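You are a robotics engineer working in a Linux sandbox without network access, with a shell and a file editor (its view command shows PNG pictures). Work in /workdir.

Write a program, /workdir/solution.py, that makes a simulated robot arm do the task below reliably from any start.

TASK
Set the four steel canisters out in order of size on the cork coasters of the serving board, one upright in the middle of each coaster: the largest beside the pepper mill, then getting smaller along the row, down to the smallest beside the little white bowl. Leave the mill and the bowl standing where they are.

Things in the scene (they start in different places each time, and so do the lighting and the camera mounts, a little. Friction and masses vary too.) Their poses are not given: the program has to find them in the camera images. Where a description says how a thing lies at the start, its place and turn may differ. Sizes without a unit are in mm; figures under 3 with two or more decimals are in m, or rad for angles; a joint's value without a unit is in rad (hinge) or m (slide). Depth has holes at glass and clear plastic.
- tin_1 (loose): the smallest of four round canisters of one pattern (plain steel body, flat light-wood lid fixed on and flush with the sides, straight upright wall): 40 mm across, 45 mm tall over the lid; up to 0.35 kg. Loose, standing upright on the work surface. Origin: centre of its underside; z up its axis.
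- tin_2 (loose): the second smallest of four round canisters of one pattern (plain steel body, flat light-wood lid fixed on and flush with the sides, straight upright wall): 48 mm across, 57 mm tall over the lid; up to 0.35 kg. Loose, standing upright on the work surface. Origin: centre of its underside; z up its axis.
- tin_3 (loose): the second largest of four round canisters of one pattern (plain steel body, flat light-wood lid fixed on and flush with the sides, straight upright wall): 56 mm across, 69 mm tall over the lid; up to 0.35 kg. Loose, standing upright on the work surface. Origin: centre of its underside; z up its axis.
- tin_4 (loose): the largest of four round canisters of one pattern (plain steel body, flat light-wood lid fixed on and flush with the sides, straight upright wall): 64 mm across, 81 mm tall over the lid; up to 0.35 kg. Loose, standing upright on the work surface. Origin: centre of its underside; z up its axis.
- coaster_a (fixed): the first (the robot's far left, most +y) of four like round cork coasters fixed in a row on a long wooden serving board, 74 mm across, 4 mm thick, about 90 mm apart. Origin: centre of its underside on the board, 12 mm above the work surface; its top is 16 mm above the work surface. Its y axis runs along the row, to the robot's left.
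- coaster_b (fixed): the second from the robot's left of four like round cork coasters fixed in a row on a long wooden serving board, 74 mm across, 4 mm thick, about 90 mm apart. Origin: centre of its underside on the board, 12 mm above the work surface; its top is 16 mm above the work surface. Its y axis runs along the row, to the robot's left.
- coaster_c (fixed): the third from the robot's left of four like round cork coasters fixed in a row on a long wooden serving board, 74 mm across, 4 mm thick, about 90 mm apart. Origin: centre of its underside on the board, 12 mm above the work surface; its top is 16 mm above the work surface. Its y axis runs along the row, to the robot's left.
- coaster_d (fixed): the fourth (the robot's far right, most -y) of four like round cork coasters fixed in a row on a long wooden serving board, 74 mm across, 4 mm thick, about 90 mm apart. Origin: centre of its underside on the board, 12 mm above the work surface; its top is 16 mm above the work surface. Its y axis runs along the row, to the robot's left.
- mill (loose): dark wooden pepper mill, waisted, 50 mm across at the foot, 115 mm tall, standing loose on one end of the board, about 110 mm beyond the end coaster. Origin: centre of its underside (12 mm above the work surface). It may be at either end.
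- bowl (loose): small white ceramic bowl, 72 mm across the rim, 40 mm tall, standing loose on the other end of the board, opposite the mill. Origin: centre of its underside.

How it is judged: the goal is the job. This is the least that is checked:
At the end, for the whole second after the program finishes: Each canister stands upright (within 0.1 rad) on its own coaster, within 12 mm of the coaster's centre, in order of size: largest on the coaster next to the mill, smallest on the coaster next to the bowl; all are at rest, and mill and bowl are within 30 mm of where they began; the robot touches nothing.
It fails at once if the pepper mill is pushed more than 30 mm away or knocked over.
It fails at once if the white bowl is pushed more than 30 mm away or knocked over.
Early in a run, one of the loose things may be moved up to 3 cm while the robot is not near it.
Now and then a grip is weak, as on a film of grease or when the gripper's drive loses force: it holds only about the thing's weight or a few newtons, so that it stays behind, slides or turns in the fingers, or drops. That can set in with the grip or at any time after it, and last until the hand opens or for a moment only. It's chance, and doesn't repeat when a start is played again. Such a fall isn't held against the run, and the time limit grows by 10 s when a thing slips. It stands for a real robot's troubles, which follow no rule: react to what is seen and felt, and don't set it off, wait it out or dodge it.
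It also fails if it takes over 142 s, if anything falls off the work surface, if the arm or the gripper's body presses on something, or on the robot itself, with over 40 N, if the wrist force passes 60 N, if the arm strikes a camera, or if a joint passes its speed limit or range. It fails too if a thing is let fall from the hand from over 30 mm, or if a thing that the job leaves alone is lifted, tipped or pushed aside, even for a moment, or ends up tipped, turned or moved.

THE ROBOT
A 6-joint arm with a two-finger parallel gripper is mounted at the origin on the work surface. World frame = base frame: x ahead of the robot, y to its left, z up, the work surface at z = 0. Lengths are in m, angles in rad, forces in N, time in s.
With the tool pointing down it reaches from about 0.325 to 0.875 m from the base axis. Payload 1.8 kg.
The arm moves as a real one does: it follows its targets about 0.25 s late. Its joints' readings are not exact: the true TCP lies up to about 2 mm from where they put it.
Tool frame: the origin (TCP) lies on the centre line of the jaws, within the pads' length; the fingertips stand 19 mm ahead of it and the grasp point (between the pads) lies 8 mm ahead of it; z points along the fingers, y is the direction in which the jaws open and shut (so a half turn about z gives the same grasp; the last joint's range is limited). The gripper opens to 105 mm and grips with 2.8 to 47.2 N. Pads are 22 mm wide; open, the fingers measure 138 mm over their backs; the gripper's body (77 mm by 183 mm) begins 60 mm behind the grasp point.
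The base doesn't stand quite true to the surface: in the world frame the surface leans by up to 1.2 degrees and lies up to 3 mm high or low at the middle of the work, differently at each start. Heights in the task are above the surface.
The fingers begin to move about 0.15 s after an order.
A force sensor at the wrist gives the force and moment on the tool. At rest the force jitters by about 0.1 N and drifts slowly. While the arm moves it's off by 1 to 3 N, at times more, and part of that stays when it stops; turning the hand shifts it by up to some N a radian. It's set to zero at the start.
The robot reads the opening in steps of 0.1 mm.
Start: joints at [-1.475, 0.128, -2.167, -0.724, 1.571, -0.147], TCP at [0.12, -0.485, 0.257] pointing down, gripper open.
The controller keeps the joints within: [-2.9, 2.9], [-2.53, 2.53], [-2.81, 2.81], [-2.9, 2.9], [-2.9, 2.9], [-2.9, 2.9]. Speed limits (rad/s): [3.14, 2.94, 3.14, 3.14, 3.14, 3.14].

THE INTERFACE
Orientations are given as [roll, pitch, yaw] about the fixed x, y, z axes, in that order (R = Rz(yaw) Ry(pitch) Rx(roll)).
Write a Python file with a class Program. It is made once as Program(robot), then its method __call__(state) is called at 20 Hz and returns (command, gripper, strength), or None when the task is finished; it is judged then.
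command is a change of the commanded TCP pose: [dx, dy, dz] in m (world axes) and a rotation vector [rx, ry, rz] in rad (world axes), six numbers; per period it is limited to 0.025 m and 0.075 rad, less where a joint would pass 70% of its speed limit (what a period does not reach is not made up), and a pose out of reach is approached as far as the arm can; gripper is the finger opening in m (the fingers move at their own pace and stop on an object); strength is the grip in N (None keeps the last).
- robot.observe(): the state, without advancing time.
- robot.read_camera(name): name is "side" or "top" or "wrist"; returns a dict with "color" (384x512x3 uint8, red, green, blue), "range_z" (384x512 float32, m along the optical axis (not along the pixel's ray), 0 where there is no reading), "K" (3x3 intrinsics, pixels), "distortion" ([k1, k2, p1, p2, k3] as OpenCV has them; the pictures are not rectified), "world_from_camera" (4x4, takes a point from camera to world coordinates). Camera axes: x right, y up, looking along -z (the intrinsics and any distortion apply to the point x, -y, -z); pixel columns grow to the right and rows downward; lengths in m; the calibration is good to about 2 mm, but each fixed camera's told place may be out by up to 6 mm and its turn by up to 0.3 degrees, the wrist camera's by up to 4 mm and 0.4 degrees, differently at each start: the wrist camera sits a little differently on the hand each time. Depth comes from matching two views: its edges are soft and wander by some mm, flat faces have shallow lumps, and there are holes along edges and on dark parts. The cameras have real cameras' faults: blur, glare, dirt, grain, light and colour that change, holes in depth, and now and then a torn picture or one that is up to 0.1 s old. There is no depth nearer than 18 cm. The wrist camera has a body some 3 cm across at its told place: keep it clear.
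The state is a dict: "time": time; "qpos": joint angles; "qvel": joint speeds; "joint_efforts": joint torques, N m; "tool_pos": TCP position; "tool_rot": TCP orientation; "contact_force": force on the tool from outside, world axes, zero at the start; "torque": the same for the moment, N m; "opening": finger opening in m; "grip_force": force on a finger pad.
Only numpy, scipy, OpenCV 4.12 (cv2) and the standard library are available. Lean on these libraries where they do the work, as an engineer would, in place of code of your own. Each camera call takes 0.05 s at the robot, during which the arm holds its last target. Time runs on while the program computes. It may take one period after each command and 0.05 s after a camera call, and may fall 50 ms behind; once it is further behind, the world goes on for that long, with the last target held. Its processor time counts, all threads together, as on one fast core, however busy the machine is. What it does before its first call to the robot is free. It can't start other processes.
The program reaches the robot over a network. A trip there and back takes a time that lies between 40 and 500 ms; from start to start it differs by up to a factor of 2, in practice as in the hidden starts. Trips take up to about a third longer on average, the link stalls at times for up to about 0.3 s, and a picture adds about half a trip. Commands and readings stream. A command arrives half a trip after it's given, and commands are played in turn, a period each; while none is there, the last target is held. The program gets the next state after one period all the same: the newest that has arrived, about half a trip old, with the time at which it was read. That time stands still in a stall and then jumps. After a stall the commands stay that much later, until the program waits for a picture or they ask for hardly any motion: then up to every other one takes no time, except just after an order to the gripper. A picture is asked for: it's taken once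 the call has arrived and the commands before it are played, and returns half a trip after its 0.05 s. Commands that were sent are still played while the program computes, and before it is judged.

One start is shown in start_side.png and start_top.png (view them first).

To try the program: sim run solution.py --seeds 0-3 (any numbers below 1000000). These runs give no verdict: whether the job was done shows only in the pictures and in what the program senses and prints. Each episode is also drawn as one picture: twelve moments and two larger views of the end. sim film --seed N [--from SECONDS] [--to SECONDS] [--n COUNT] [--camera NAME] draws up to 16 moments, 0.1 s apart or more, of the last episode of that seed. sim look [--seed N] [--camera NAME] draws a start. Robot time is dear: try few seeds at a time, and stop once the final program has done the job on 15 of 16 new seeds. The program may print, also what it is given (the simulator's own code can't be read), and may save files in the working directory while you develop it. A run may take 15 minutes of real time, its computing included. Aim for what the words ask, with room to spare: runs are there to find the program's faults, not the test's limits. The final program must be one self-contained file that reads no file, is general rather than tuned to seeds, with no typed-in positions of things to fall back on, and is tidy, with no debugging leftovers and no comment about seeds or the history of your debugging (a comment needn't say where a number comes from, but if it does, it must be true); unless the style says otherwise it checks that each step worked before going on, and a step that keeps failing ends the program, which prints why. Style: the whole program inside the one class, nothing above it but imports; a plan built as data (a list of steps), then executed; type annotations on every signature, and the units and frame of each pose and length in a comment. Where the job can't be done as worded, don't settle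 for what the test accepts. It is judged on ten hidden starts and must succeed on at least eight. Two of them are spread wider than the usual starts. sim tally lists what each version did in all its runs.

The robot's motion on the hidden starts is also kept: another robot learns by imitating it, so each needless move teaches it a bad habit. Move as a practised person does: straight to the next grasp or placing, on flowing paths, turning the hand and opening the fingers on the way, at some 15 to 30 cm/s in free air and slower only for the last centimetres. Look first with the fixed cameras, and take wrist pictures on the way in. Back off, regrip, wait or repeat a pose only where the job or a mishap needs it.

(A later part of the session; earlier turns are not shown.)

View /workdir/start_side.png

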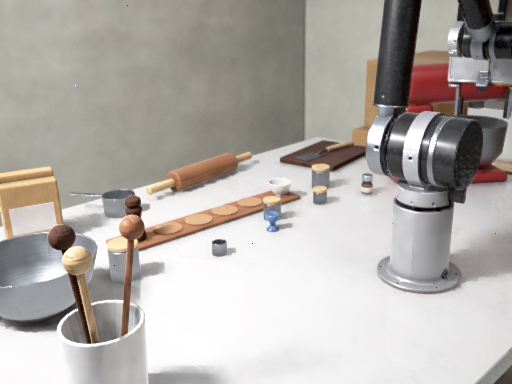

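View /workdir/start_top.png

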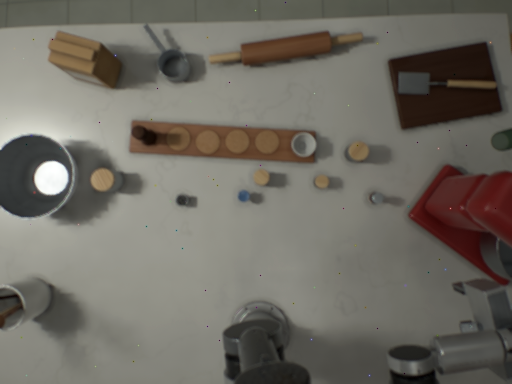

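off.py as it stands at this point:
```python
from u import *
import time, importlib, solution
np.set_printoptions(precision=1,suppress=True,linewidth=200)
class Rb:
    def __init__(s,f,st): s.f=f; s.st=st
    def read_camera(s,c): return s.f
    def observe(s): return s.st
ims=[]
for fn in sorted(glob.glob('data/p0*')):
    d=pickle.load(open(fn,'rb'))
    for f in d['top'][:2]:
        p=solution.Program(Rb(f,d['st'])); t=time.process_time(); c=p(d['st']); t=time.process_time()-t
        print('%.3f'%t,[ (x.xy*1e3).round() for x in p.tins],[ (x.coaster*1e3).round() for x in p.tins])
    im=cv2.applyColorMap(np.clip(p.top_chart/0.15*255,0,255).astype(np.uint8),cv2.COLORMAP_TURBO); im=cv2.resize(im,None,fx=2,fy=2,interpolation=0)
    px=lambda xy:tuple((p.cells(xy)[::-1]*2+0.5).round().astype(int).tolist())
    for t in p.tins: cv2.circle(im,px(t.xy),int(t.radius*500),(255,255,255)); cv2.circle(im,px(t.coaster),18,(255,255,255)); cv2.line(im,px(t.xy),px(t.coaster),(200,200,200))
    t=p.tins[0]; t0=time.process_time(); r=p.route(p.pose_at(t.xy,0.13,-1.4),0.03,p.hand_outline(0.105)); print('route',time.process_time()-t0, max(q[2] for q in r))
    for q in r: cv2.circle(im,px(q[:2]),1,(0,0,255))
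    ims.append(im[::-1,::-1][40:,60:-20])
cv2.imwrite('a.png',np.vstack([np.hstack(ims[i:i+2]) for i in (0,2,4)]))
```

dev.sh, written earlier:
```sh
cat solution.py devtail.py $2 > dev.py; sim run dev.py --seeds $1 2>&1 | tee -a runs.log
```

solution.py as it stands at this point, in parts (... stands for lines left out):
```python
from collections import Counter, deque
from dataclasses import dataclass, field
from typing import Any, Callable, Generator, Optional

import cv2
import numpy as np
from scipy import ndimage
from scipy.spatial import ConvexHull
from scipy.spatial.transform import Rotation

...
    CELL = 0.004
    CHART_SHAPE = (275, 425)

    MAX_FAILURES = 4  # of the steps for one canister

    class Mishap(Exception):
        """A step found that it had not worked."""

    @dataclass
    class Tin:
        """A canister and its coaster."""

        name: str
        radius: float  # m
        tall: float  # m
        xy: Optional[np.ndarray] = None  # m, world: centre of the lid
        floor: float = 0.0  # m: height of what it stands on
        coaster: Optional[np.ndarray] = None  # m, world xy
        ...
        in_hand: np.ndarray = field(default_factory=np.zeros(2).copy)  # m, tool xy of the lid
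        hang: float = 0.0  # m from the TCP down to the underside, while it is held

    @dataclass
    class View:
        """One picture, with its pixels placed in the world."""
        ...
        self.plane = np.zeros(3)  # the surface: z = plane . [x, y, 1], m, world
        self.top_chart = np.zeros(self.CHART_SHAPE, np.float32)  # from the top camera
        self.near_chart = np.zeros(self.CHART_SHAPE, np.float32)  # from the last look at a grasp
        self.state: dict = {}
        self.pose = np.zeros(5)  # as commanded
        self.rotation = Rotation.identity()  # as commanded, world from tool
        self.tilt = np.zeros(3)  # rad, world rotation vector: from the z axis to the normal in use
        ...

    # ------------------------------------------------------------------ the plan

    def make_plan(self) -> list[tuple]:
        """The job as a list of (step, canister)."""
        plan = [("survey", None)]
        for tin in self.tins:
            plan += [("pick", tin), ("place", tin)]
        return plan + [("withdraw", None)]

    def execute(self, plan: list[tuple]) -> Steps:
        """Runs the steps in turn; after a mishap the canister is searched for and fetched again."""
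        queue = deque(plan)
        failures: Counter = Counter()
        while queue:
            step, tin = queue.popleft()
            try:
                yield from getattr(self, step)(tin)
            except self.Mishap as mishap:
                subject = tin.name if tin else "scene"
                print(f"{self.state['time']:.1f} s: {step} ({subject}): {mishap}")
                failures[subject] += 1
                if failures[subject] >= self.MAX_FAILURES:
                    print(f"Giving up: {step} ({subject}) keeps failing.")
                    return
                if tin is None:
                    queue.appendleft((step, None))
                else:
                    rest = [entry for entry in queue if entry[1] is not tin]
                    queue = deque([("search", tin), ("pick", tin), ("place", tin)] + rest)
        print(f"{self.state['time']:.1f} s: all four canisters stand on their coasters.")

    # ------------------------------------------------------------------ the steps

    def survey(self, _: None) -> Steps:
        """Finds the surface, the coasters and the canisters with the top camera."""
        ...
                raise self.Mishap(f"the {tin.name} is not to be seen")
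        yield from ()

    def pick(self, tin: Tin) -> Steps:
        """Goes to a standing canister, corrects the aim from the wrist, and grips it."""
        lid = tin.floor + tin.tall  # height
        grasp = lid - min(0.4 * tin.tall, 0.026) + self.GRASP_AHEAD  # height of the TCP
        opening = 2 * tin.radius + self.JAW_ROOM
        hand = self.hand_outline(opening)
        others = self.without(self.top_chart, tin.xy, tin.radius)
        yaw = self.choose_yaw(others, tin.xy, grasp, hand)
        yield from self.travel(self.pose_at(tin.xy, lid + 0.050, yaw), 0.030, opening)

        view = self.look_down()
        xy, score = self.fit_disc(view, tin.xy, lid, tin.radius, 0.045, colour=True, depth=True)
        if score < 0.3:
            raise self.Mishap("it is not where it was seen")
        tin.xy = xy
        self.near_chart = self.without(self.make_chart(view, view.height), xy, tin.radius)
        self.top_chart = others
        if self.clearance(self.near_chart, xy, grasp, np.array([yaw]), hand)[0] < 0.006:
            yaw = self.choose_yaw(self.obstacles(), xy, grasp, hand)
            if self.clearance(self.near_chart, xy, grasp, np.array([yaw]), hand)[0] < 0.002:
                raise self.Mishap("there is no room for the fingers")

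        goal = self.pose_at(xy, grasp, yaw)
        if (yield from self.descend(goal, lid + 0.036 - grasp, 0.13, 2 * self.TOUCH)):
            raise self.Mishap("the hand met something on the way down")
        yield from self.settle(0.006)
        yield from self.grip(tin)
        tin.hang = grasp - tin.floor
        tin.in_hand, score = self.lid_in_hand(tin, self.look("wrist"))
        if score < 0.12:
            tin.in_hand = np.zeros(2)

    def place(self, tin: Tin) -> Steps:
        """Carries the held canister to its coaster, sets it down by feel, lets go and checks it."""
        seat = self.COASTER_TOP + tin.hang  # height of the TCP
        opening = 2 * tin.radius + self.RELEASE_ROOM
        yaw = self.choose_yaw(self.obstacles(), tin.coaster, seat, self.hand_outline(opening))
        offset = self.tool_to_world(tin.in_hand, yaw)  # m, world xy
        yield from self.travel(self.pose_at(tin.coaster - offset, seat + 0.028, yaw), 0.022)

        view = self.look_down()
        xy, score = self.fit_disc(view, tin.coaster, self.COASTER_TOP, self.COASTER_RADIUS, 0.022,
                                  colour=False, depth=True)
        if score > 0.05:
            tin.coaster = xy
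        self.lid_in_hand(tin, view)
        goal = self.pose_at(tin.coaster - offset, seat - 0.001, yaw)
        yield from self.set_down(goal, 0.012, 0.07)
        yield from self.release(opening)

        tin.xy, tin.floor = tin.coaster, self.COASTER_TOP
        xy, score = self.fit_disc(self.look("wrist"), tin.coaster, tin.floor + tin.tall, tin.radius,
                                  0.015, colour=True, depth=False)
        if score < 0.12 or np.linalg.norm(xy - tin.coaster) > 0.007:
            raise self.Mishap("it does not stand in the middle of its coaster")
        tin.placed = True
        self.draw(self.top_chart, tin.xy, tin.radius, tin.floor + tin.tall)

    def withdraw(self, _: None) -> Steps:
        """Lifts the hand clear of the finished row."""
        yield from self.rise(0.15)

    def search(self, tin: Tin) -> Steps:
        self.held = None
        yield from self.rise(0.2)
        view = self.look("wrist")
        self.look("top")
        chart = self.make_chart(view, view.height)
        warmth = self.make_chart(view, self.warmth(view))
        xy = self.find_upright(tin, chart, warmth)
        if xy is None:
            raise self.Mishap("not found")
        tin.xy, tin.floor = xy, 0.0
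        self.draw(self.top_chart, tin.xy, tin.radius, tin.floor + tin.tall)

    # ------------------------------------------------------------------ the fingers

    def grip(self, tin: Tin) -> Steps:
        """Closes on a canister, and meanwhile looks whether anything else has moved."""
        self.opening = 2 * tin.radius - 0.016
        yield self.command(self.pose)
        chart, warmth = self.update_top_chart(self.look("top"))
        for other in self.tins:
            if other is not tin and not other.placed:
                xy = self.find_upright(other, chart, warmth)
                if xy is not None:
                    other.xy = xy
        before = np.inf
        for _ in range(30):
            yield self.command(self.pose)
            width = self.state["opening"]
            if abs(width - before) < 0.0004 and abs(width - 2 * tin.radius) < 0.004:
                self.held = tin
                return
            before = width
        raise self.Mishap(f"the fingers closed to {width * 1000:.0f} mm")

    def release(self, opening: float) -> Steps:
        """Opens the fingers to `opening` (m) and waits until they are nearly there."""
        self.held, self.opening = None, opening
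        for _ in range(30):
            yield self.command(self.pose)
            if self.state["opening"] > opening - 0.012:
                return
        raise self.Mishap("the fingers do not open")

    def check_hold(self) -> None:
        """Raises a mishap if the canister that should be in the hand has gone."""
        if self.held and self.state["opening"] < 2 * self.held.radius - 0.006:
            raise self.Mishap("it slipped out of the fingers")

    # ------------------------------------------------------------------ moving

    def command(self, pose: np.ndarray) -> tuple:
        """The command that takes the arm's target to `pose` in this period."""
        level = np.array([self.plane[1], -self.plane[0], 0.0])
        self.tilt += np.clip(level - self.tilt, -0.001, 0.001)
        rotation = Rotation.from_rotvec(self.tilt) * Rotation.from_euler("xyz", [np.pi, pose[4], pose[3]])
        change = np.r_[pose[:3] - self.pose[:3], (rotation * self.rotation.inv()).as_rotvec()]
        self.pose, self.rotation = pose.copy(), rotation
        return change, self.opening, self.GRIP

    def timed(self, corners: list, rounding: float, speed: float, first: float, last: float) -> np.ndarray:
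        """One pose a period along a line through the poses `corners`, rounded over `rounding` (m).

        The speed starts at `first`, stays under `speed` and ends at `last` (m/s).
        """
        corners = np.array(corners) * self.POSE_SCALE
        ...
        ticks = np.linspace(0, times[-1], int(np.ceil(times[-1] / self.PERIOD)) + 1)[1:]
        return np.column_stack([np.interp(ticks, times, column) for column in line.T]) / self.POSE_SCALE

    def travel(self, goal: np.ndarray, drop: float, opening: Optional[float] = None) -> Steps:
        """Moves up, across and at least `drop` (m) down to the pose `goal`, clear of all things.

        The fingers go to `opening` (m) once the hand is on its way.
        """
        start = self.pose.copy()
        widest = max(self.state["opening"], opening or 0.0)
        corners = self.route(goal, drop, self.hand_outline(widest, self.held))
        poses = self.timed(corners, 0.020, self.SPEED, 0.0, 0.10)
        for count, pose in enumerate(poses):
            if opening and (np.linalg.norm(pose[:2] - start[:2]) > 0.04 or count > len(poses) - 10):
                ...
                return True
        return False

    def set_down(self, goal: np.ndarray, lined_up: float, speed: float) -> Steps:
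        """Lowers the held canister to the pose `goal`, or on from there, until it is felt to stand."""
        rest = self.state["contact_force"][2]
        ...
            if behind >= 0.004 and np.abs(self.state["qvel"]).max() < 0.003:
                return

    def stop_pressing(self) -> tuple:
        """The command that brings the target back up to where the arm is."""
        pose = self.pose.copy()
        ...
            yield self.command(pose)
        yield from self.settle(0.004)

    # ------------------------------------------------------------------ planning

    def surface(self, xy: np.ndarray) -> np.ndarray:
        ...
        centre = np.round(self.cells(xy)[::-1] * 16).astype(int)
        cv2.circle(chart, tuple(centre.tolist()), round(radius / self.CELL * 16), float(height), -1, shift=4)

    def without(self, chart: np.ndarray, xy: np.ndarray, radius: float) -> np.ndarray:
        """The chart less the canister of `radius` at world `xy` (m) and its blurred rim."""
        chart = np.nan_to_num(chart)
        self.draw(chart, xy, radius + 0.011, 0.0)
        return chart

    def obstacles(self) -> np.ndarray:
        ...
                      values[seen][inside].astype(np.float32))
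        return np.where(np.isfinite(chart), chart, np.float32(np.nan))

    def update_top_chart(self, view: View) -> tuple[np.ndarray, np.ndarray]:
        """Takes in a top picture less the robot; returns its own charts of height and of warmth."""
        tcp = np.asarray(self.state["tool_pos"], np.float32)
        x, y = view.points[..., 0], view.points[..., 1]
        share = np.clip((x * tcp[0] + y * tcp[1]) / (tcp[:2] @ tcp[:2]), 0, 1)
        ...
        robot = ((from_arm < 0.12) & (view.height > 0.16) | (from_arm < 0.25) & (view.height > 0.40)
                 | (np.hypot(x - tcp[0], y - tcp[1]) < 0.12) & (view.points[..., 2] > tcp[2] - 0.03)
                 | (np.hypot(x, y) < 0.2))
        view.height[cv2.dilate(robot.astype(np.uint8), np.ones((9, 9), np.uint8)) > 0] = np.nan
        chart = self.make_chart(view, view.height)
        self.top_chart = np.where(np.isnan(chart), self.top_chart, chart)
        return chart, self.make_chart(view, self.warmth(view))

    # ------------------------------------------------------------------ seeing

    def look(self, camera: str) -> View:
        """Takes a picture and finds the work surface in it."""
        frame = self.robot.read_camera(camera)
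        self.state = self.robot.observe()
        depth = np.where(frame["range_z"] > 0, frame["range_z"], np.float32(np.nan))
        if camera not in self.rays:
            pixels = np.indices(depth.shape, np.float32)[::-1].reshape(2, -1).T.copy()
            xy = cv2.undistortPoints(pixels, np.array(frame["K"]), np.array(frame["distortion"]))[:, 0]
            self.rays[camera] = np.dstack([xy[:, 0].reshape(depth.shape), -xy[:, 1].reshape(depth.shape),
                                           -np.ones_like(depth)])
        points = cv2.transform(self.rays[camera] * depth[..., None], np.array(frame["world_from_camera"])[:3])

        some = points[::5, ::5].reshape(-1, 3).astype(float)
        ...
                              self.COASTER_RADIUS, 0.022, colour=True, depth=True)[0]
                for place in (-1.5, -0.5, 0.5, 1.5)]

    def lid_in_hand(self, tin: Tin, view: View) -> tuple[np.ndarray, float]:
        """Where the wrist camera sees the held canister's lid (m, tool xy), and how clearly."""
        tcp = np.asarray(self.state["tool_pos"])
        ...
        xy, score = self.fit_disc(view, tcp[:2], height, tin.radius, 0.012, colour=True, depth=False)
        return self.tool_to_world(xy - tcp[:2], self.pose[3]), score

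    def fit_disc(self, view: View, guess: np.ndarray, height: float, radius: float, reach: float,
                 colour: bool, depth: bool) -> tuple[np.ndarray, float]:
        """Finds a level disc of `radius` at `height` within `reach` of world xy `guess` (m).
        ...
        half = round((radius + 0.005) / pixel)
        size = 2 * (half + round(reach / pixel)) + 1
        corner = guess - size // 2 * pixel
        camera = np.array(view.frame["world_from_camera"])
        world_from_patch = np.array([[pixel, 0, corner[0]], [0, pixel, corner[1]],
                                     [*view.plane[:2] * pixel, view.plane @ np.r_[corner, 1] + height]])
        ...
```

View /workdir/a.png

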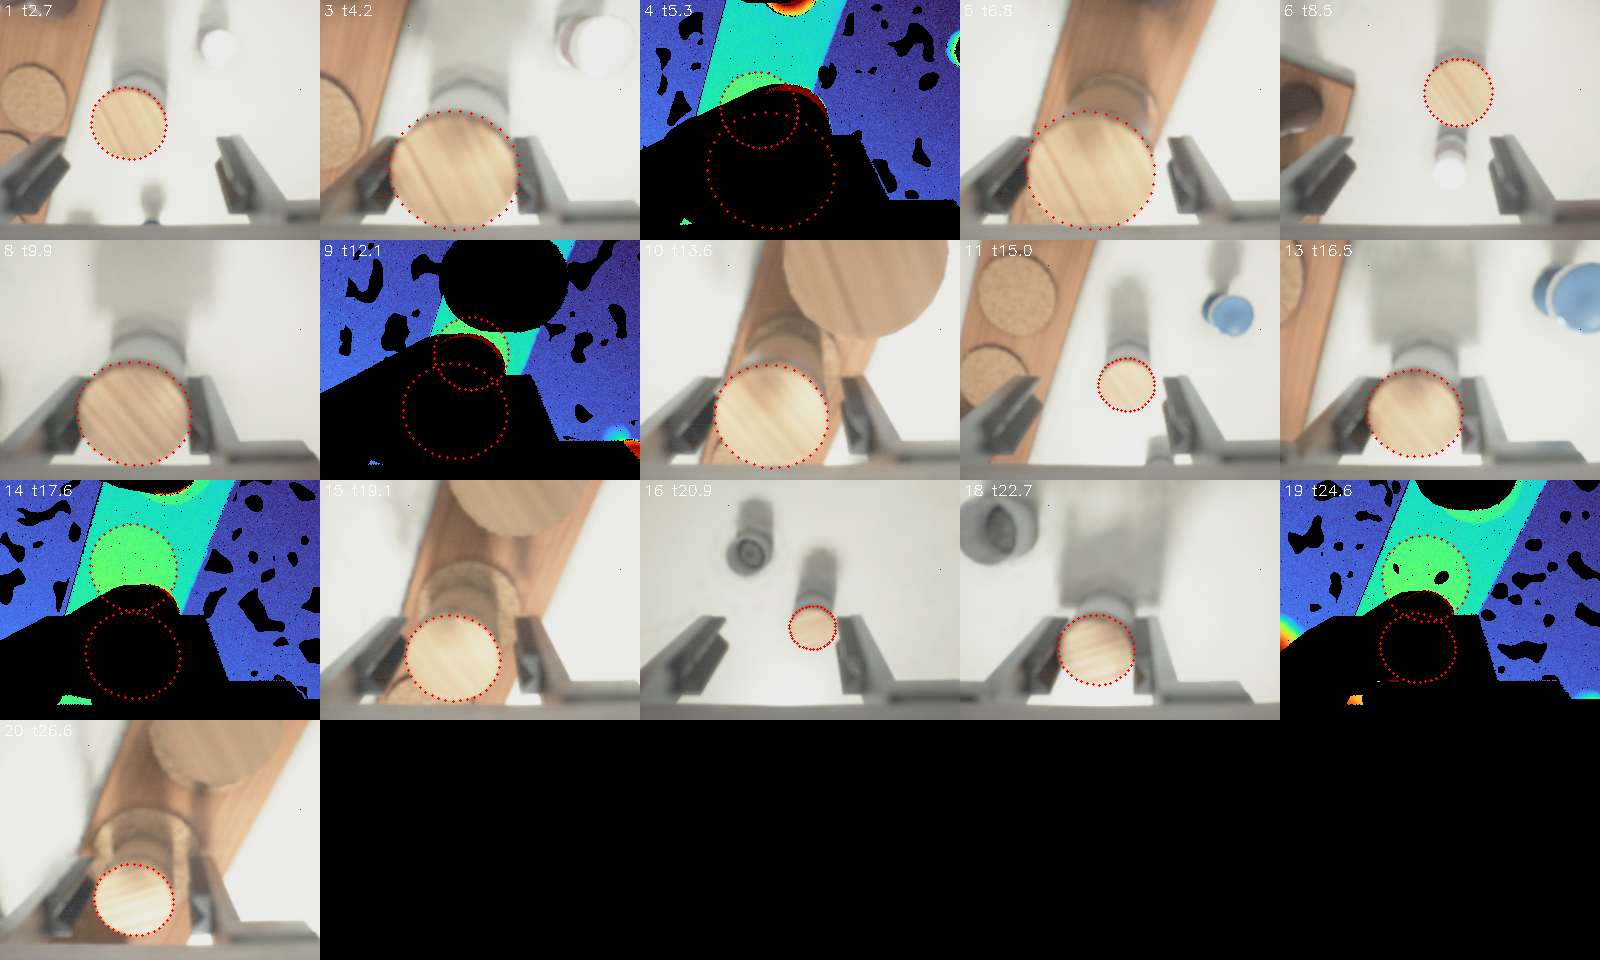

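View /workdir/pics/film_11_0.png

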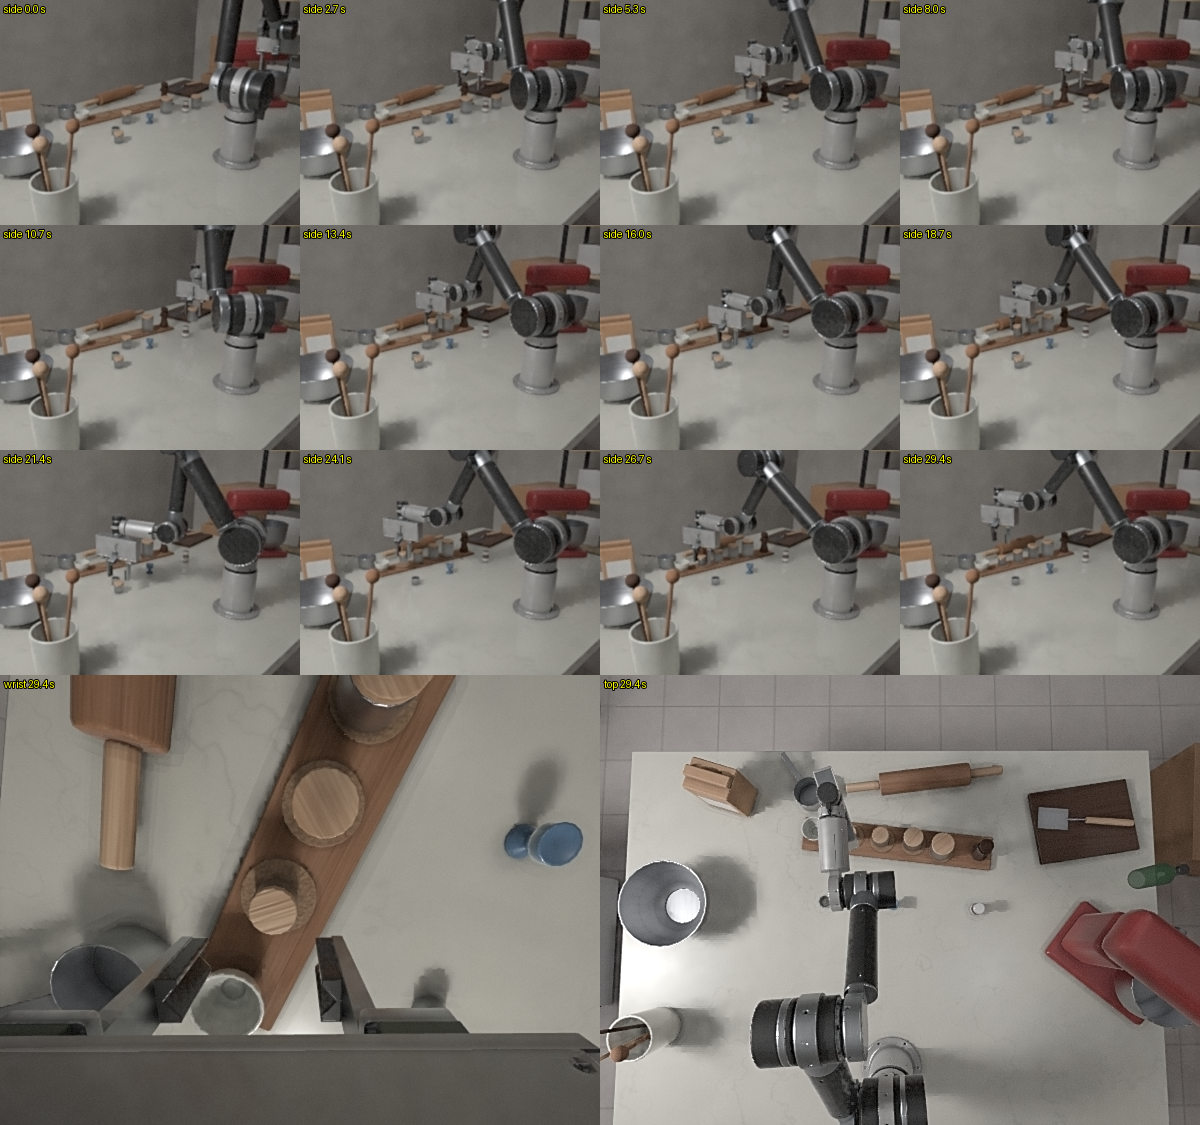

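```bash
cd /workdir; cat > edit1.py <<'E'
s=open('solution.py').read()
def rep(a,b):
    global s
    assert s.count(a)==1,(s.count(a),a); s=s.replace(a,b)
def between(a,b,new):
    global s
    i=s.index(a); j=s.index(b,i); s=s[:i]+new+s[j:]
rep("from typing import Any, Callable, Generator, Optional","from typing import Any, Generator, Optional")
rep("from scipy.spatial import ConvexHull","from scipy.optimize import least_squares\nfrom scipy.spatial import ConvexHull")
rep("from dataclasses import dataclass, field","from dataclasses import dataclass")
between("        xy: Optional[np.ndarray] = None  # m, world: centre","    @dataclass\n    class View",'''        xy: Optional[np.ndarray] = None  # m, world: its centre
        floor: float = 0.0  # m: height of what it stands or lies on
        heading: Optional[float] = None  # rad about world z: where the lid points, if it lies
        coaster: Optional[np.ndarray] = None  # m, world xy
        coaster_match: float = 0.0  # how well the wrist camera has seen the coaster
        placed: bool = False
        ahead: float = 0.0  # m along tool x from the TCP to its axis, while it is held
        hang: float = 0.0  # m from the TCP down to its underside, while it is held

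''')
rep('''        """A step found that it had not worked."""
''','''        """A step found that it had not worked; the arguments are why, and the canister at fault."""
''')
rep('''        self.state: dict = {}
''','''        self.top_errors: list[np.ndarray] = []  # m, world xy: wrist camera's places less the top's
        self.top_shift = np.zeros(2)  # m, world xy: correction of the top camera's told place
        self.jaw_centre: Optional[float] = None  # m, tool y: where the wrist camera sees a held thing
        self.state: dict = {}
''')
between("    def make_plan","    # ------------------------------------------------------------------ the steps",'''    def make_plan(self) -> list[tuple]:
        """The job as a list of (step, canister)."""
        plan = [("survey", None)]
        for tin in self.tins:
            plan += [("pick", tin), ("place", tin)]
        return plan + [("inspect", None)]

    def execute(self, plan: list[tuple]) -> Steps:
        """Runs the steps in turn; a step may return further steps, which are run next."""
        queue = deque(plan)
        failures: Counter = Counter()
        while queue:
            step, tin = queue.popleft()
            try:
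                further = yield from getattr(self, step)(tin)
                queue.extendleft(reversed(further or []))
            except self.Mishap as mishap:
                why, culprit = (*mishap.args, tin)[:2]
                subject = culprit.name if culprit else "scene"
                print(f"{self.state['time']:.1f} s: {step}, {subject}: {why}")
                failures[subject] += 1
                if failures[subject] >= self.MAX_FAILURES:
                    print(f"Giving up on the {subject} after {self.MAX_FAILURES} failures.")
                    return
                if tin is None:
                    queue.appendleft((step, None))
                if culprit:
                    queue = deque([("search", culprit)] + [entry for entry in queue if entry[1] is not culprit])
        print(f"{self.state['time']:.1f} s: all four canisters stand on their coasters.")

''')
between("    def pick(","    # ------------------------------------------------------------------ the fingers",'''    def pick(self, tin: Tin) -> Steps:
        """Goes to a standing canister, corrects the aim from the wrist, and grips it."""
        lid = tin.floor + tin.tall  # height
        grasp = lid - min(0.4 * tin.tall, 0.026) + self.GRASP_AHEAD  # height of the TCP
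        opening = 2 * tin.radius + self.JAW_ROOM
        hand = self.hand_outline(opening)
        yaw = self.choose_yaw(self.without(self.top_chart, tin), tin.xy, grasp, hand)
        yield from self.travel(self.pose_at(tin.xy, lid + 0.050, yaw), 0.030, opening)

        view = self.look_down()
        xy, match = self.fit_disc(view, tin.xy, lid, tin.radius, 0.045, colour=True, depth=True)
        if match < 0.3:
            raise self.Mishap("it is not where it was seen")
        self.top_chart = self.without(self.top_chart, tin)
        self.align_top_camera(xy - tin.xy)
        tin.xy = xy
        for other in self.tins:
            self.refine_coaster(other, view, 0.18)
        self.near_chart = self.without(self.make_chart(view, view.height), tin)
        if self.clearance(self.near_chart, xy, grasp, np.array([yaw]), hand)[0] < 0.006:
            yaw = self.choose_yaw(self.obstacles(), xy, grasp, hand)
            if self.clearance(self.near_chart, xy, grasp, np.array([yaw]), hand)[0] < 0.001:
                raise self.Mishap("there is no room for the fingers")

        if (yield from self.descend(self.pose_at(xy, grasp, yaw), lid + 0.036 - grasp, 0.13, 2 * self.TOUCH)):
            raise self.Mishap("the hand met something on the way down")
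        yield from self.settle(0.010)
        yield from self.grip(tin)
        tcp = self.state["tool_pos"]
        tin.hang = tcp[2] - self.surface(xy) - tin.floor
        tin.ahead = self.tool_to_world(xy - tcp[:2], yaw)[0]
        if self.jaw_centre is None:
            seen, match = self.lid_close_up(tin, tcp[:2], tin.floor)
            if match > 0.15:
                self.jaw_centre = np.clip(self.tool_to_world(seen - tcp[:2], yaw)[1], -0.006, 0.006)

    def place(self, tin: Tin) -> Steps:
        """Carries the held canister to its coaster, sets it down by feel, lets go and checks it."""
        seat = self.COASTER_TOP + tin.hang  # height of the TCP
        opening = 2 * tin.radius + self.RELEASE_ROOM
        yaw = self.choose_yaw(self.obstacles(), tin.coaster, seat, self.hand_outline(opening))
        offset = self.tool_to_world(np.array([tin.ahead, self.jaw_centre or 0.0]), yaw)  # m, world xy
        yield from self.travel(self.pose_at(tin.coaster - offset, seat + 0.028, yaw), 0.022)

        for _ in range(3):
            self.refine_coaster(tin, self.look_down(), 0.06)
            if tin.coaster_match > 0.09:
                break
        yield from self.set_down(self.pose_at(tin.coaster - offset, seat - 0.001, yaw))

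        self.held, self.opening = None, opening
        yield self.command(self.pose)
        tin.xy, tin.floor = tin.coaster, self.COASTER_TOP
        seen, match = self.lid_close_up(tin, tin.coaster, tin.floor)
        yield from self.await_release(tin)
        error = np.linalg.norm(seen - tin.coaster)  # m
        if match < 0.12 or error > self.CENTRED:
            raise self.Mishap("it is not seen to stand in the middle of its coaster")
        self.mark_placed(tin, error)

    def inspect(self, _: None) -> Steps:
        """Lifts the hand clear of the row, and checks each canister that either camera can see."""
        clear = self.pose_at(self.pose[:2], 0.14, self.pose[3])
        for pose in self.timed([self.pose, clear], 0.005, 0.2, 0.0, 0.0):
            yield self.command(pose)
        yield from self.settle(0.004)
        wrist = self.look("wrist")
        charts = [(self.make_chart(wrist, wrist.height), self.make_chart(wrist, self.warmth(wrist))),
                  self.update_top_chart(self.look("top"))]
        for tin in self.tins:
            around = tin.coaster + np.mgrid[-1:1:9j, -1:1:9j].reshape(2, -1).T * 0.7 * tin.radius
            rows, columns = np.round(self.cells(around)).astype(int).T
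            for chart, warmth in charts:
                if np.isfinite(chart[rows, columns]).mean() > 0.85:
                    xy = self.find_upright(tin, chart, warmth)
                    if xy is None or np.linalg.norm(xy - tin.coaster) > 0.011:
                        raise self.Mishap("it is off its coaster", tin)
                    break

    def search(self, tin: Tin) -> Steps:
        """Looks for a canister that has got away; returns the steps that bring it to its coaster."""
        if self.held:
            tin.xy = np.array(self.state["tool_pos"][:2])
        elif self.state["grip_force"] > 1.0:
            self.opening = min(self.state["opening"] + self.RELEASE_ROOM, self.MAX_OPENING)
            yield from self.await_release(tin)
            self.top_chart = self.without(self.top_chart, tin)
        else:
            self.top_chart = self.without(self.top_chart, tin)
        self.held, tin.placed = None, False
        known = cv2.dilate(np.maximum(self.top_chart, self.near_chart), np.ones((5, 5), np.uint8))
        self.draw(self.near_chart, tin.xy, 0.12, self.COASTER_TOP + tin.tall)

        # First from just above where it went missing, then with the hand out of the top camera's way.
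        yaw = self.pose[3]
        aside = tin.xy * self.MIN_REACH / np.linalg.norm(tin.xy) - [0.0, np.sign(tin.xy[1]) * 0.25]
        for xy, height in ((tin.xy - self.tool_to_world(np.array([0.03, 0.0]), yaw), 0.18), (aside, 0.22)):
            yield from self.travel(self.pose_at(xy, height, yaw), 0.0, 2 * tin.radius + self.JAW_ROOM, 0.0)
            yield from self.settle(0.008)
            for camera in ("wrist", "top"):
                view = self.look(camera)
                if camera == "top":
                    self.hide_robot(view)
                if self.find_stray(tin, view, known):
                    self.near_chart[:] = 0.0
                    self.draw(self.top_chart, tin.xy, tin.radius, tin.floor + tin.tall)
                    error = np.linalg.norm(tin.xy - tin.coaster)  # m
                    if tin.heading is not None:
                        return [("stand_up", tin), ("search", tin)]
                    if error > self.CENTRED or camera == "top":
                        return [("pick", tin), ("place", tin)]
                    self.mark_placed(tin, error)
                    return []
        raise self.Mishap("it is not to be seen")

    def stand_up(self, tin: Tin) -> Steps:
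        raise self.Mishap("lying")
        yield

    def mark_placed(self, tin: Tin, error: float) -> None:
        """Notes that the canister stands `error` (m) from the middle of its coaster."""
        tin.placed, tin.xy, tin.floor = True, tin.coaster, self.COASTER_TOP
        self.draw(self.top_chart, tin.xy, tin.radius, tin.floor + tin.tall)
        print(f"{self.state['time']:.1f} s: {tin.name} placed, seen {error * 1000:.1f} mm off the middle")

''')
rep('''    MAX_FAILURES = 4  # of the steps for one canister
''','''    CENTRED = 0.007  # m from a coaster's middle, beyond which a canister is set down again
    MAX_FAILURES = 5  # of the steps for one canister
''')
between("        before = np.inf\n","    def check_hold",'''        for _ in range(30):
            if self.state["grip_force"] > 1.0 and abs(self.state["opening"] - 2 * tin.radius) < 0.003:
                self.held = tin
                return
            yield self.command(self.pose)
        raise self.Mishap(f"the fingers closed to {self.state['opening'] * 1000:.0f} mm")

    def await_release(self, tin: Tin) -> Steps:
        """Waits until the opening fingers have left the canister."""
        for _ in range(30):
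            if self.state["grip_force"] < 1.0 and self.state["opening"] > 2 * tin.radius + 0.002:
                return
            yield self.command(self.pose)
        raise self.Mishap("the fingers do not open")

''')
rep('''opening: Optional[float] = None) -> Steps:''','''opening: Optional[float] = None, last: float = 0.10) -> Steps:''')
rep('''        The fingers go to `opening` (m) once the hand is on its way.''','''        The fingers go to `opening` (m) once the hand is on its way; it arrives at `last` (m/s).''')
rep("self.SPEED, 0.0, 0.10)","self.SPEED, 0.0, last)")
rep('''max(self.state["opening"], opening or 0.0)''','''2 * self.held.radius if self.held else max(self.opening, opening or 0.0)''')
between("    def set_down","    def stop_pressing",'''    def set_down(self, goal: np.ndarray) -> Steps:
        """Lowers the held canister towards the pose `goal` until it is felt to stand."""
        rest = self.state["contact_force"][2]
        touched = yield from self.descend(goal, 0.012, 0.07, 1.5 * self.TOUCH)
        # A touch well above the goal is believed only if it lasts.
        doubt = 6 if touched else 0
        for _ in range(100):
            self.check_hold()
            z = self.state["tool_pos"][2]
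            if self.state["contact_force"][2] - rest > self.TOUCH:
                doubt -= 1
                if doubt < 0 or z < goal[2] + 0.004:
                    yield self.stop_pressing()
                    return
                yield self.command(self.pose)
            elif z < goal[2] - 0.008:
                break
            else:
                doubt = 3
                yield self.command(self.pose - [0, 0, 0.0007 if z - self.pose[2] < 0.006 else 0.0, 0, 0])

''')
between("    def rise(","    # ------------------------------------------------------------------ planning","")
rep('''    def without(self, chart: np.ndarray, xy: np.ndarray, radius: float) -> np.ndarray:
        """The chart less the canister of `radius` at world `xy` (m) and its blurred rim."""
        chart = np.nan_to_num(chart)
        self.draw(chart, xy, radius + 0.011, 0.0)
''','''    def without(self, chart: np.ndarray, tin: Tin) -> np.ndarray:
        """A copy of the chart less the canister and its blurred rim."""
        chart = np.nan_to_num(chart)
        self.draw(chart, tin.xy, tin.radius + 0.011, tin.floor)
''')
rep('''    def update_top_chart(self, view: View) -> tuple[np.ndarray, np.ndarray]:
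        """Takes in a top picture less the robot; returns its own charts of height and of warmth."""
''','''    def hide_robot(self, view: View) -> None:
        """Blanks the heights of the arm and the hand in a top picture."""
''')
rep('''> 0] = np.nan
        chart =''','''> 0] = np.nan

    def update_top_chart(self, view: View) -> tuple[np.ndarray, np.ndarray]:
        """Takes in a top picture less the robot; returns its own charts of height and of warmth."""
        self.hide_robot(view)
        chart =''')
rep('''    # ------------------------------------------------------------------ seeing
''','''    def align_top_camera(self, error: np.ndarray) -> None:
        """Takes in that the wrist camera saw a thing `error` (m, world xy) from where the top one did."""
        if np.linalg.norm(error + self.top_shift) > 0.016:
            return
        self.top_errors.append(error + self.top_shift)
        change = np.median(self.top_errors, axis=0) - self.top_shift
        self.top_shift += change
        self.top_chart = ndimage.shift(self.top_chart, np.round(change / self.CELL), order=0)
        for tin in self.tins:
            if not tin.placed:
                tin.xy = tin.xy + change
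            if not tin.coaster_match:
                tin.coaster = tin.coaster + change

    # ------------------------------------------------------------------ seeing
''')
rep('''        self.state = self.robot.observe()
''','''        self.state = self.robot.observe()
        frame = dict(frame, world_from_camera=np.array(frame["world_from_camera"]))
        if camera == "top":
            frame["world_from_camera"][:2, 3] += self.top_shift
''')
rep('''np.array(frame["world_from_camera"])[:3])''','''frame["world_from_camera"][:3])''')
rep('''np.array(view.frame["world_from_camera"])''','''view.frame["world_from_camera"]''')
between("    def lid_in_hand","    def fit_disc",'''    def refine_coaster(self, tin: Tin, view: View, needed: float) -> None:
        """Takes the place of a free coaster from a wrist picture that matches it better than `needed`."""
        if tin.placed:
            return
        xy, match = self.fit_disc(view, tin.coaster, self.COASTER_TOP, self.COASTER_RADIUS,
                                  0.010 if tin.coaster_match else 0.020, colour=False, depth=True)
        if match > max(needed, 0.55 * tin.coaster_match):
            if not tin.coaster_match:
                self.align_top_camera(xy - tin.coaster)
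            tin.coaster, tin.coaster_match = xy, match

    def lid_close_up(self, tin: Tin, guess: np.ndarray, floor: float) -> tuple[np.ndarray, float]:
        """World xy (m) of the lid between the fingers, near `guess`, and the strength of its match.

        It is too near for depth; its outline includes the lid's side, so is sought a little lower.
        """
        return self.fit_disc(self.look("wrist"), guess, floor + tin.tall - 0.003, tin.radius, 0.015,
                             colour=True, depth=False)

    def find_stray(self, tin: Tin, view: View, known: np.ndarray) -> bool:
        """Fits the canister, in any attitude, to what rises above the chart `known`; notes its pose."""
        new = self.make_chart(view, view.height) > known + 0.016
        new = cv2.morphologyEx(new.astype(np.uint8), cv2.MORPH_OPEN, np.ones((2, 2), np.uint8))
        count, labels, stats, _ = cv2.connectedComponentsWithStats(new)
        areas = stats[1:, cv2.CC_STAT_AREA] * self.CELL ** 2
        if count < 2 or areas.max() < 0.5 * np.pi * tin.radius ** 2:
            return False
        blob = ndimage.binary_dilation(labels == 1 + areas.argmax()).astype(np.float32)
        pixels = view.height > self.COASTER_TOP + 0.006
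        pixels[pixels] = self.sample(blob, view.points[pixels, :2]) > 0.5
        points = np.column_stack([view.points[pixels, :2], view.height[pixels]]).astype(float)  # world xy, height
        some = points[::len(points) // 300 + 1]

        def axis_of(fit: np.ndarray) -> np.ndarray:
            return np.array([np.cos(fit[3]) * np.cos(fit[4]), np.sin(fit[3]) * np.cos(fit[4]), np.sin(fit[4])])

        def off_skin(fit: np.ndarray) -> np.ndarray:
            along = (some - fit[:3]) @ axis_of(fit)
            across = np.linalg.norm(np.cross(some - fit[:3], axis_of(fit)), axis=1)
            return np.maximum(np.abs(along) - tin.tall / 2, across - tin.radius)

        middle, top = some[:, :2].mean(axis=0), np.percentile(some[:, 2], 90)
        starts = [np.r_[middle, top - tin.tall / 2, heading, 1.5] for heading in (0.0, np.pi / 2)]
        starts += [np.r_[middle, top - tin.radius, heading, 0.0] for heading in np.arange(4) * np.pi / 4]
        fits = [least_squares(off_skin, start, loss="soft_l1", f_scale=0.001, x_scale=[0.03] * 3 + [1, 1], max_nfev=25)
                for start in starts]
        best = fits[int(np.argmin([fit.cost for fit in fits]))]
        if np.median(np.abs(best.fun)) > 0.003:
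            return False
        centre, axis = best.x[:3], axis_of(best.x)
        warmth = self.warmth(view)[pixels]
        if abs(axis[2]) > 0.8:
            axis *= np.sign(axis[2])
            if np.median(warmth[(points - centre) @ axis > tin.tall / 2 - 0.005]) < 0.04:
                raise self.Mishap("it stands on its lid")
            lid = centre + axis * tin.tall / 2
            tin.xy, tin.floor, tin.heading = lid[:2], max(lid[2] - tin.tall, 0.0), None
        else:
            along = (points - centre) @ axis
            low, high = np.percentile(along, [12, 88])
            axis *= np.sign(warmth[along >= high].mean() - warmth[along <= low].mean())
            tin.xy, tin.floor = centre[:2], max(centre[2] - tin.radius, 0.0)
            tin.heading = float(np.arctan2(axis[1], axis[0]))
        return True

''')
open('solution.py','w').write(s)
E
python3 edit1.py && python3 off.py | head -3 && sed -i 's/if len(s.L\[.pics.\])>1: print/if len(s.L["pics"])>1 and sc>0.04: print/' devtail.py && bash dev.sh 2-7
```

```text
0.124 [array([429., 256.]), array([ 451., -138.]), array([494., 146.]), array([ 471., -235.])] [array([647.,  75.]), array([629., -16.]), array([ 628., -108.]), array([ 624., -196.])]
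0.113 [array([427., 257.]), array([ 453., -137.]), array([496., 149.]), array([ 470., -234.])] [array([651.,  73.]), array([629., -16.]), array([ 626., -107.]), array([ 621., -195.])]
route 0.008310347000000107 0.25649195744302394
seed 2: ran (28.49 s, 0.23 s of it while the program computed)
  peaks (forces smoothed over 0.04 s; joint_speed as a share of its limit): {'wrist_N': 32.68, 'joint_speed': 0.25}
  printed:
       3.8 fit r32 h81 c1 d1 off [-8.9  3.7] score 0.54 plane 1.3
       5.3 fit r32 h78 c1 d0 off [-1.4 -0.1] score 0.38 plane 0.9
       7.1 fit r37 h16 c0 d1 off [2.6 1.4] score 0.17 plane -1.0
       8.3 fit r32 h94 c1 d0 off [2.  0.2] score 0.28 plane -0.9
    8.5 s: 64 mm canister placed, seen 2.0 mm off the middle
       10.3 fit r28 h69 c1 d1 off [ 3.8 -1.4] score 0.62 plane -4.2
       10.3 fit r37 h16 c0 d1 off [ 0.9 -1.4] score 0.11 plane -1.8
       10.3 fit r37 h16 c0 d1 off [ 1.  -0.4] score 0.27 plane -3.3
       10.3 fit r37 h16 c0 d1 off [-2.   0.5] score 0.27 plane -4.8
       13.1 fit r37 h16 c0 d1 off [ 0.7 -0.6] score 0.07 plane -2.2
       13.2 fit r37 h16 c0 d1 off [-1.1 -0.2] score 0.09 plane -2.2
       14.2 fit r28 h82 c1 d0 off [3.9 1.6] score 0.31 plane -2.3
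    14.3 s: 56 mm canister placed, seen 4.2 mm off the middle
       15.9 fit r24 h57 c1 d1 off [0.6 1.4] score 0.50 plane 0.3
       19.2 fit r37 h16 c0 d1 off [0.2 0.5] score 0.20 plane -3.6
       20.4 fit r24 h70 c1 d0 off [1.9 1.5] score 0.31 plane -3.6
    20.5 s: 48 mm canister placed, seen 2.4 mm off the middle
       21.9 fit r20 h45 c1 d1 off [ 4.  -1.5] score 0.62 plane -5.7
       21.9 fit r37 h16 c0 d1 off [ 0.1 -0.1] score 0.21 plane -4.6
       24.3 fit r37 h16 c0 d1 off [-0.   0.2] score 0.13 plane -4.7
       25.6 fit r20 h58 c1 d0 off [2.2 0.5] score 0.31 plane -4.8
    25.8 s: 40 mm canister placed, seen 2.2 mm off the middle
    27.1 s: all four canisters stand on their coasters.
    LOG /workdir/data/r_1799216598305628118.pkl
seed 3: ran (29.26 s, 0.33 s of it while the program computed)
  peaks (forces smoothed over 0.04 s; joint_speed as a share of its limit): {'wrist_N': 21.26, 'joint_speed': 0.32}
  printed:
       2.4 fit r32 h81 c1 d1 off [-1.4  1.3] score 0.65 plane -4.1
       2.4 fit r37 h16 c0 d1 off [-2.8  2.5] score 0.07 plane 3.3
       3.9 fit r32 h78 c1 d0 off [-1.  -1.1] score 0.35 plane -4.8
       6.2 fit r37 h16 c0 d1 off [-2.4  2.8] score 0.09 plane 2.6
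       6.3 fit r37 h16 c0 d1 off [0.1 0.3] score 0.09 plane 2.5
       7.7 fit r32 h94 c1 d0 off [1.9 1. ] score 0.27 plane 2.3
    7.8 s: 64 mm canister placed, seen 2.1 mm off the middle
       9.3 fit r28 h69 c1 d1 off [4.2 1.8] score 0.55 plane -1.6
       9.3 fit r37 h16 c0 d1 off [ 3.1 -1. ] score 0.10 plane 1.8
       12.3 fit r37 h16 c0 d1 off [ 2.9 -1.5] score 0.17 plane 2.0
       13.4 fit r28 h82 c1 d0 off [3.3 2. ] score 0.34 plane 1.9
    13.6 s: 56 mm canister placed, seen 3.8 mm off the middle
       15.6 fit r24 h57 c1 d1 off [-1.   0.3] score 0.54 plane 1.1
       19.0 fit r37 h16 c0 d1 off [-0.6  0.9] score 0.17 plane 1.5
       20.3 fit r24 h70 c1 d0 off [3.6 1.8] score 0.32 plane 1.5
    20.4 s: 48 mm canister placed, seen 4.0 mm off the middle
       22.1 fit r20 h45 c1 d1 off [-0.6 -2.7] score 0.67 plane -2.1
       24.6 fit r37 h16 c0 d1 off [-2.5  1.1] score 0.07 plane 1.3
       24.8 fit r37 h16 c0 d1 off [0.2 0.1] score 0.11 plane 1.1
       26.4 fit r20 h58 c1 d0 off [3.1 0.2] score 0.26 plane 1.0
    26.5 s: 40 mm canister placed, seen 3.1 mm off the middle
    27.9 s: all four canisters stand on their coasters.
    LOG /workdir/data/r_1799216601302163832.pkl
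seed 4: ran (27.52 s, 0.3 s of it while the program computed)
  peaks (forces smoothed over 0.04 s; joint_speed as a share of its limit): {'wrist_N': 22.02, 'joint_speed': 0.28}
  printed:
       2.5 fit r32 h81 c1 d1 off [ 5.4 -4.3] score 0.66 plane -1.7
       3.9 fit r32 h78 c1 d0 off [-0.7 -0.4] score 0.29 plane -1.7
       5.8 fit r37 h16 c0 d1 off [-3.6  1.1] score 0.06 plane -3.5
       6.0 fit r37 h16 c0 d1 off [-0.5 -0.2] score 0.09 plane -3.5
       7.2 fit r32 h94 c1 d0 off [ 2.4 -0.8] score 0.21 plane -3.5
    7.3 s: 64 mm canister placed, seen 2.5 mm off the middle
       8.8 fit r28 h69 c1 d1 off [-1.3 -0.3] score 0.52 plane -1.5
       8.8 fit r37 h16 c0 d1 off [-1.2  4. ] score 0.27 plane -3.4
       8.8 fit r37 h16 c0 d1 off [-0.7  2.2] score 0.08 plane -3.1
       11.5 fit r37 h16 c0 d1 off [-0.  -0.8] score 0.14 plane -4.0
       12.8 fit r28 h82 c1 d0 off [ 2.3 -0.1] score 0.21 plane -4.0
    12.9 s: 56 mm canister placed, seen 2.3 mm off the middle
       14.4 fit r24 h57 c1 d1 off [0.3 1.9] score 0.51 plane -2.6
       14.4 fit r37 h16 c0 d1 off [0.  2.2] score 0.28 plane -4.5
       14.4 fit r37 h16 c0 d1 off [-0.2  1. ] score 0.26 plane -4.5
       17.0 fit r37 h16 c0 d1 off [-0.8 -0.9] score 0.21 plane -4.4
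       18.3 fit r24 h70 c1 d0 off [2.9 0.2] score 0.23 plane -4.3
    18.4 s: 48 mm canister placed, seen 2.9 mm off the middle
       20.5 fit r20 h45 c1 d1 off [-2.3 -0.1] score 0.45 plane -2.9
       23.6 fit r37 h16 c0 d1 off [-0.3 -0.5] score 0.21 plane -4.9
       24.7 fit r20 h58 c1 d0 off [4.2 2.7] score 0.32 plane -4.8
    24.8 s: 40 mm canister placed, seen 5.0 mm off the middle
    26.1 s: all four canisters stand on their coasters.
    LOG /workdir/data/r_1799216597198498747.pkl
seed 5: ran (31.93 s, 0.33 s of it while the program computed)
  peaks (forces smoothed over 0.04 s; joint_speed as a share of its limit): {'wrist_N': 16.9, 'joint_speed': 0.26}
  printed:
       3.0 fit r32 h81 c1 d1 off [ 1.  -5.2] score 0.62 plane -3.5
       3.0 fit r37 h16 c0 d1 off [-1.2  2.9] score 0.15 plane -2.3
       3.0 fit r37 h16 c0 d1 off [-0.8  2.2] score 0.27 plane -4.1
       4.5 fit r32 h78 c1 d0 off [-2.2  0.9] score 0.23 plane -4.1
       6.2 fit r37 h16 c0 d1 off [-7.1 -3.9] score 0.05 plane -0.1
       6.3 fit r37 h16 c0 d1 off [-3.6  2.2] score 0.06 plane -0.1
       7.6 fit r32 h94 c1 d0 off [1.5 1.7] score 0.15 plane -0.2
    7.7 s: 64 mm canister placed, seen 2.3 mm off the middle
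       10.5 fit r28 h69 c1 d1 off [-1.6  1.5] score 0.64 plane -7.2
       14.1 fit r37 h16 c0 d1 off [ -0.7 -16.2] score 0.05 plane -1.9
       14.2 fit r37 h16 c0 d1 off [-0.3  2.5] score 0.08 plane -1.6
       14.4 fit r37 h16 c0 d1 off [-0.1  0.7] score 0.10 plane -1.6
       15.5 fit r28 h82 c1 d0 off [ 0.9 -0.4] score 0.20 plane -1.8
    15.5 s: 56 mm canister placed, seen 1.0 mm off the middle
       16.9 fit r24 h57 c1 d1 off [-0.8  1. ] score 0.60 plane -0.4
       16.9 fit r37 h16 c0 d1 off [-2.4  3.1] score 0.26 plane -3.4
       16.9 fit r37 h16 c0 d1 off [-3.7  3.8] score 0.08 plane -5.2
       19.6 fit r37 h16 c0 d1 off [ 0.9 -0.7] score 0.14 plane -3.2
       20.9 fit r24 h70 c1 d0 off [ 2.3 -1.1] score 0.22 plane -3.4
    21.0 s: 48 mm canister placed, seen 2.6 mm off the middle
       24.3 fit r20 h45 c1 d1 off [6.4 0.9] score 0.66 plane 2.2
       27.8 fit r37 h16 c0 d1 off [4.7 5.3] score 0.17 plane -4.6
       29.1 fit r20 h58 c1 d0 off [ 1.  -3.6] score 0.30 plane -4.8
    29.2 s: 40 mm canister placed, seen 3.8 mm off the middle
    30.5 s: all four canisters stand on their coasters.
    LOG /workdir/data/r_1799216599674581328.pkl
seed 6: ran (30.71 s, 0.2 s of it while the program computed)
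  peaks (forces smoothed over 0.04 s; joint_speed as a share of its limit): {'wrist_N': 37.95, 'joint_speed': 0.26}
  printed:
       3.8 fit r32 h81 c1 d1 off [0.4 2.5] score 0.57 plane 5.8
       3.8 fit r37 h16 c0 d1 off [-0.1  1.3] score 0.27 plane 3.4
       3.8 fit r37 h16 c0 d1 off [ 0.7 -1.4] score 0.19 plane 2.6
       5.2 fit r32 h78 c1 d0 off [-1.6  0.1] score 0.34 plane 5.3
       6.5 fit r37 h16 c0 d1 off [ 0.3 -0.3] score 0.17 plane 3.1
       7.7 fit r32 h94 c1 d0 off [1.8 0.6] score 0.25 plane 3.0
    7.8 s: 64 mm canister placed, seen 1.9 mm off the middle
       9.7 fit r28 h69 c1 d1 off [1.1 0.2] score 0.54 plane 5.3
       13.6 fit r37 h16 c0 d1 off [ 0.1 -0.3] score 0.17 plane 3.1
       14.6 fit r28 h82 c1 d0 off [3.2 2.5] score 0.26 plane 2.9
    14.8 s: 56 mm canister placed, seen 4.0 mm off the middle
       17.3 fit r24 h57 c1 d1 off [-0.8 -2.8] score 0.59 plane 1.6
       20.7 fit r37 h16 c0 d1 off [ 2.2 -1.1] score 0.09 plane 3.0
       20.8 fit r37 h16 c0 d1 off [-0.3  0.2] score 0.13 plane 2.9
       21.8 fit r24 h70 c1 d0 off [-1.4  1.5] score 0.22 plane 2.7
    21.9 s: 48 mm canister placed, seen 2.0 mm off the middle
       23.9 fit r20 h45 c1 d1 off [ 2.5 -1. ] score 0.65 plane 4.1
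       23.9 fit r37 h16 c0 d1 off [-1.8  1.8] score 0.18 plane 2.9
       26.4 fit r37 h16 c0 d1 off [-1.7  2. ] score 0.12 plane 2.4
       27.9 fit r20 h58 c1 d0 off [2.  0.6] score 0.20 plane 2.1
    28.0 s: 40 mm canister placed, seen 2.1 mm off the middle
    29.3 s: all four canisters stand on their coasters.
    LOG /workdir/data/r_1799216619106738537.pkl
seed 7: ran (29.39 s, 0.22 s of it while the program computed)
  peaks (forces smoothed over 0.04 s; joint_speed as a share of its limit): {'wrist_N': 20.34, 'joint_speed': 0.26}
  printed:
       4.3 fit r32 h81 c1 d1 off [-2.2  3.2] score 0.58 plane 8.0
       4.3 fit r37 h16 c0 d1 off [3.9 0.6] score 0.05 plane 3.2
       5.8 fit r32 h78 c1 d0 off [0.4 0.3] score 0.33 plane 7.5
       7.6 fit r37 h16 c0 d1 off [ 3.4 -0.6] score 0.16 plane 4.7
       8.9 fit r32 h94 c1 d0 off [2.4 0.5] score 0.28 plane 4.7
    8.9 s: 64 mm canister placed, seen 2.5 mm off the middle
       10.7 fit r28 h69 c1 d1 off [ 2.8 -3.7] score 0.67 plane -0.5
       10.7 fit r37 h16 c0 d1 off [-5.  -0.5] score 0.08 plane 4.8
       10.7 fit r37 h16 c0 d1 off [-0.  -0.7] score 0.18 plane 2.4
       10.7 fit r37 h16 c0 d1 off [-0.8 -0.4] score 0.26 plane 0.3
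       13.7 fit r37 h16 c0 d1 off [-7.1 -7.8] score 0.04 plane 3.4
       13.9 fit r37 h16 c0 d1 off [-2.6 -0.7] score 0.11 plane 3.5
       15.3 fit r28 h82 c1 d0 off [ 2.4 -0.3] score 0.30 plane 3.2
    15.4 s: 56 mm canister placed, seen 2.4 mm off the middle
       16.8 fit r24 h57 c1 d1 off [ 2.3 -1. ] score 0.60 plane 1.6
       16.8 fit r37 h16 c0 d1 off [0.7 0.9] score 0.27 plane 1.4
       16.8 fit r37 h16 c0 d1 off [0.1 0.3] score 0.15 plane -0.8
       19.3 fit r37 h16 c0 d1 off [-0.1 -1. ] score 0.17 plane 1.7
       20.6 fit r24 h70 c1 d0 off [2.9 1. ] score 0.30 plane 1.6
    20.7 s: 48 mm canister placed, seen 3.1 mm off the middle
       22.4 fit r20 h45 c1 d1 off [-0.8  0.7] score 0.68 plane -3.5
       25.1 fit r37 h16 c0 d1 off [-0.4 -0.9] score 0.10 plane 0.4
       26.5 fit r20 h58 c1 d0 off [3.1 0.3] score 0.30 plane 0.2
    26.5 s: 40 mm canister placed, seen 3.1 mm off the middle
    28.0 s: all four canisters stand on their coasters.
    LOG /workdir/data/r_1799216616012870184.pkl
seed 2 drawn, picture: /workdir/pics/film_17_2.png
seed 3 drawn, picture: /workdir/pics/film_17_3.png
seed 4 drawn, picture: /workdir/pics/film_17_4.png
seed 5 drawn, picture: /workdir/pics/film_17_5.png
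seed 6 drawn, picture: /workdir/pics/film_17_6.png
seed 7 drawn, picture: /workdir/pics/film_17_7.png
6 run
```

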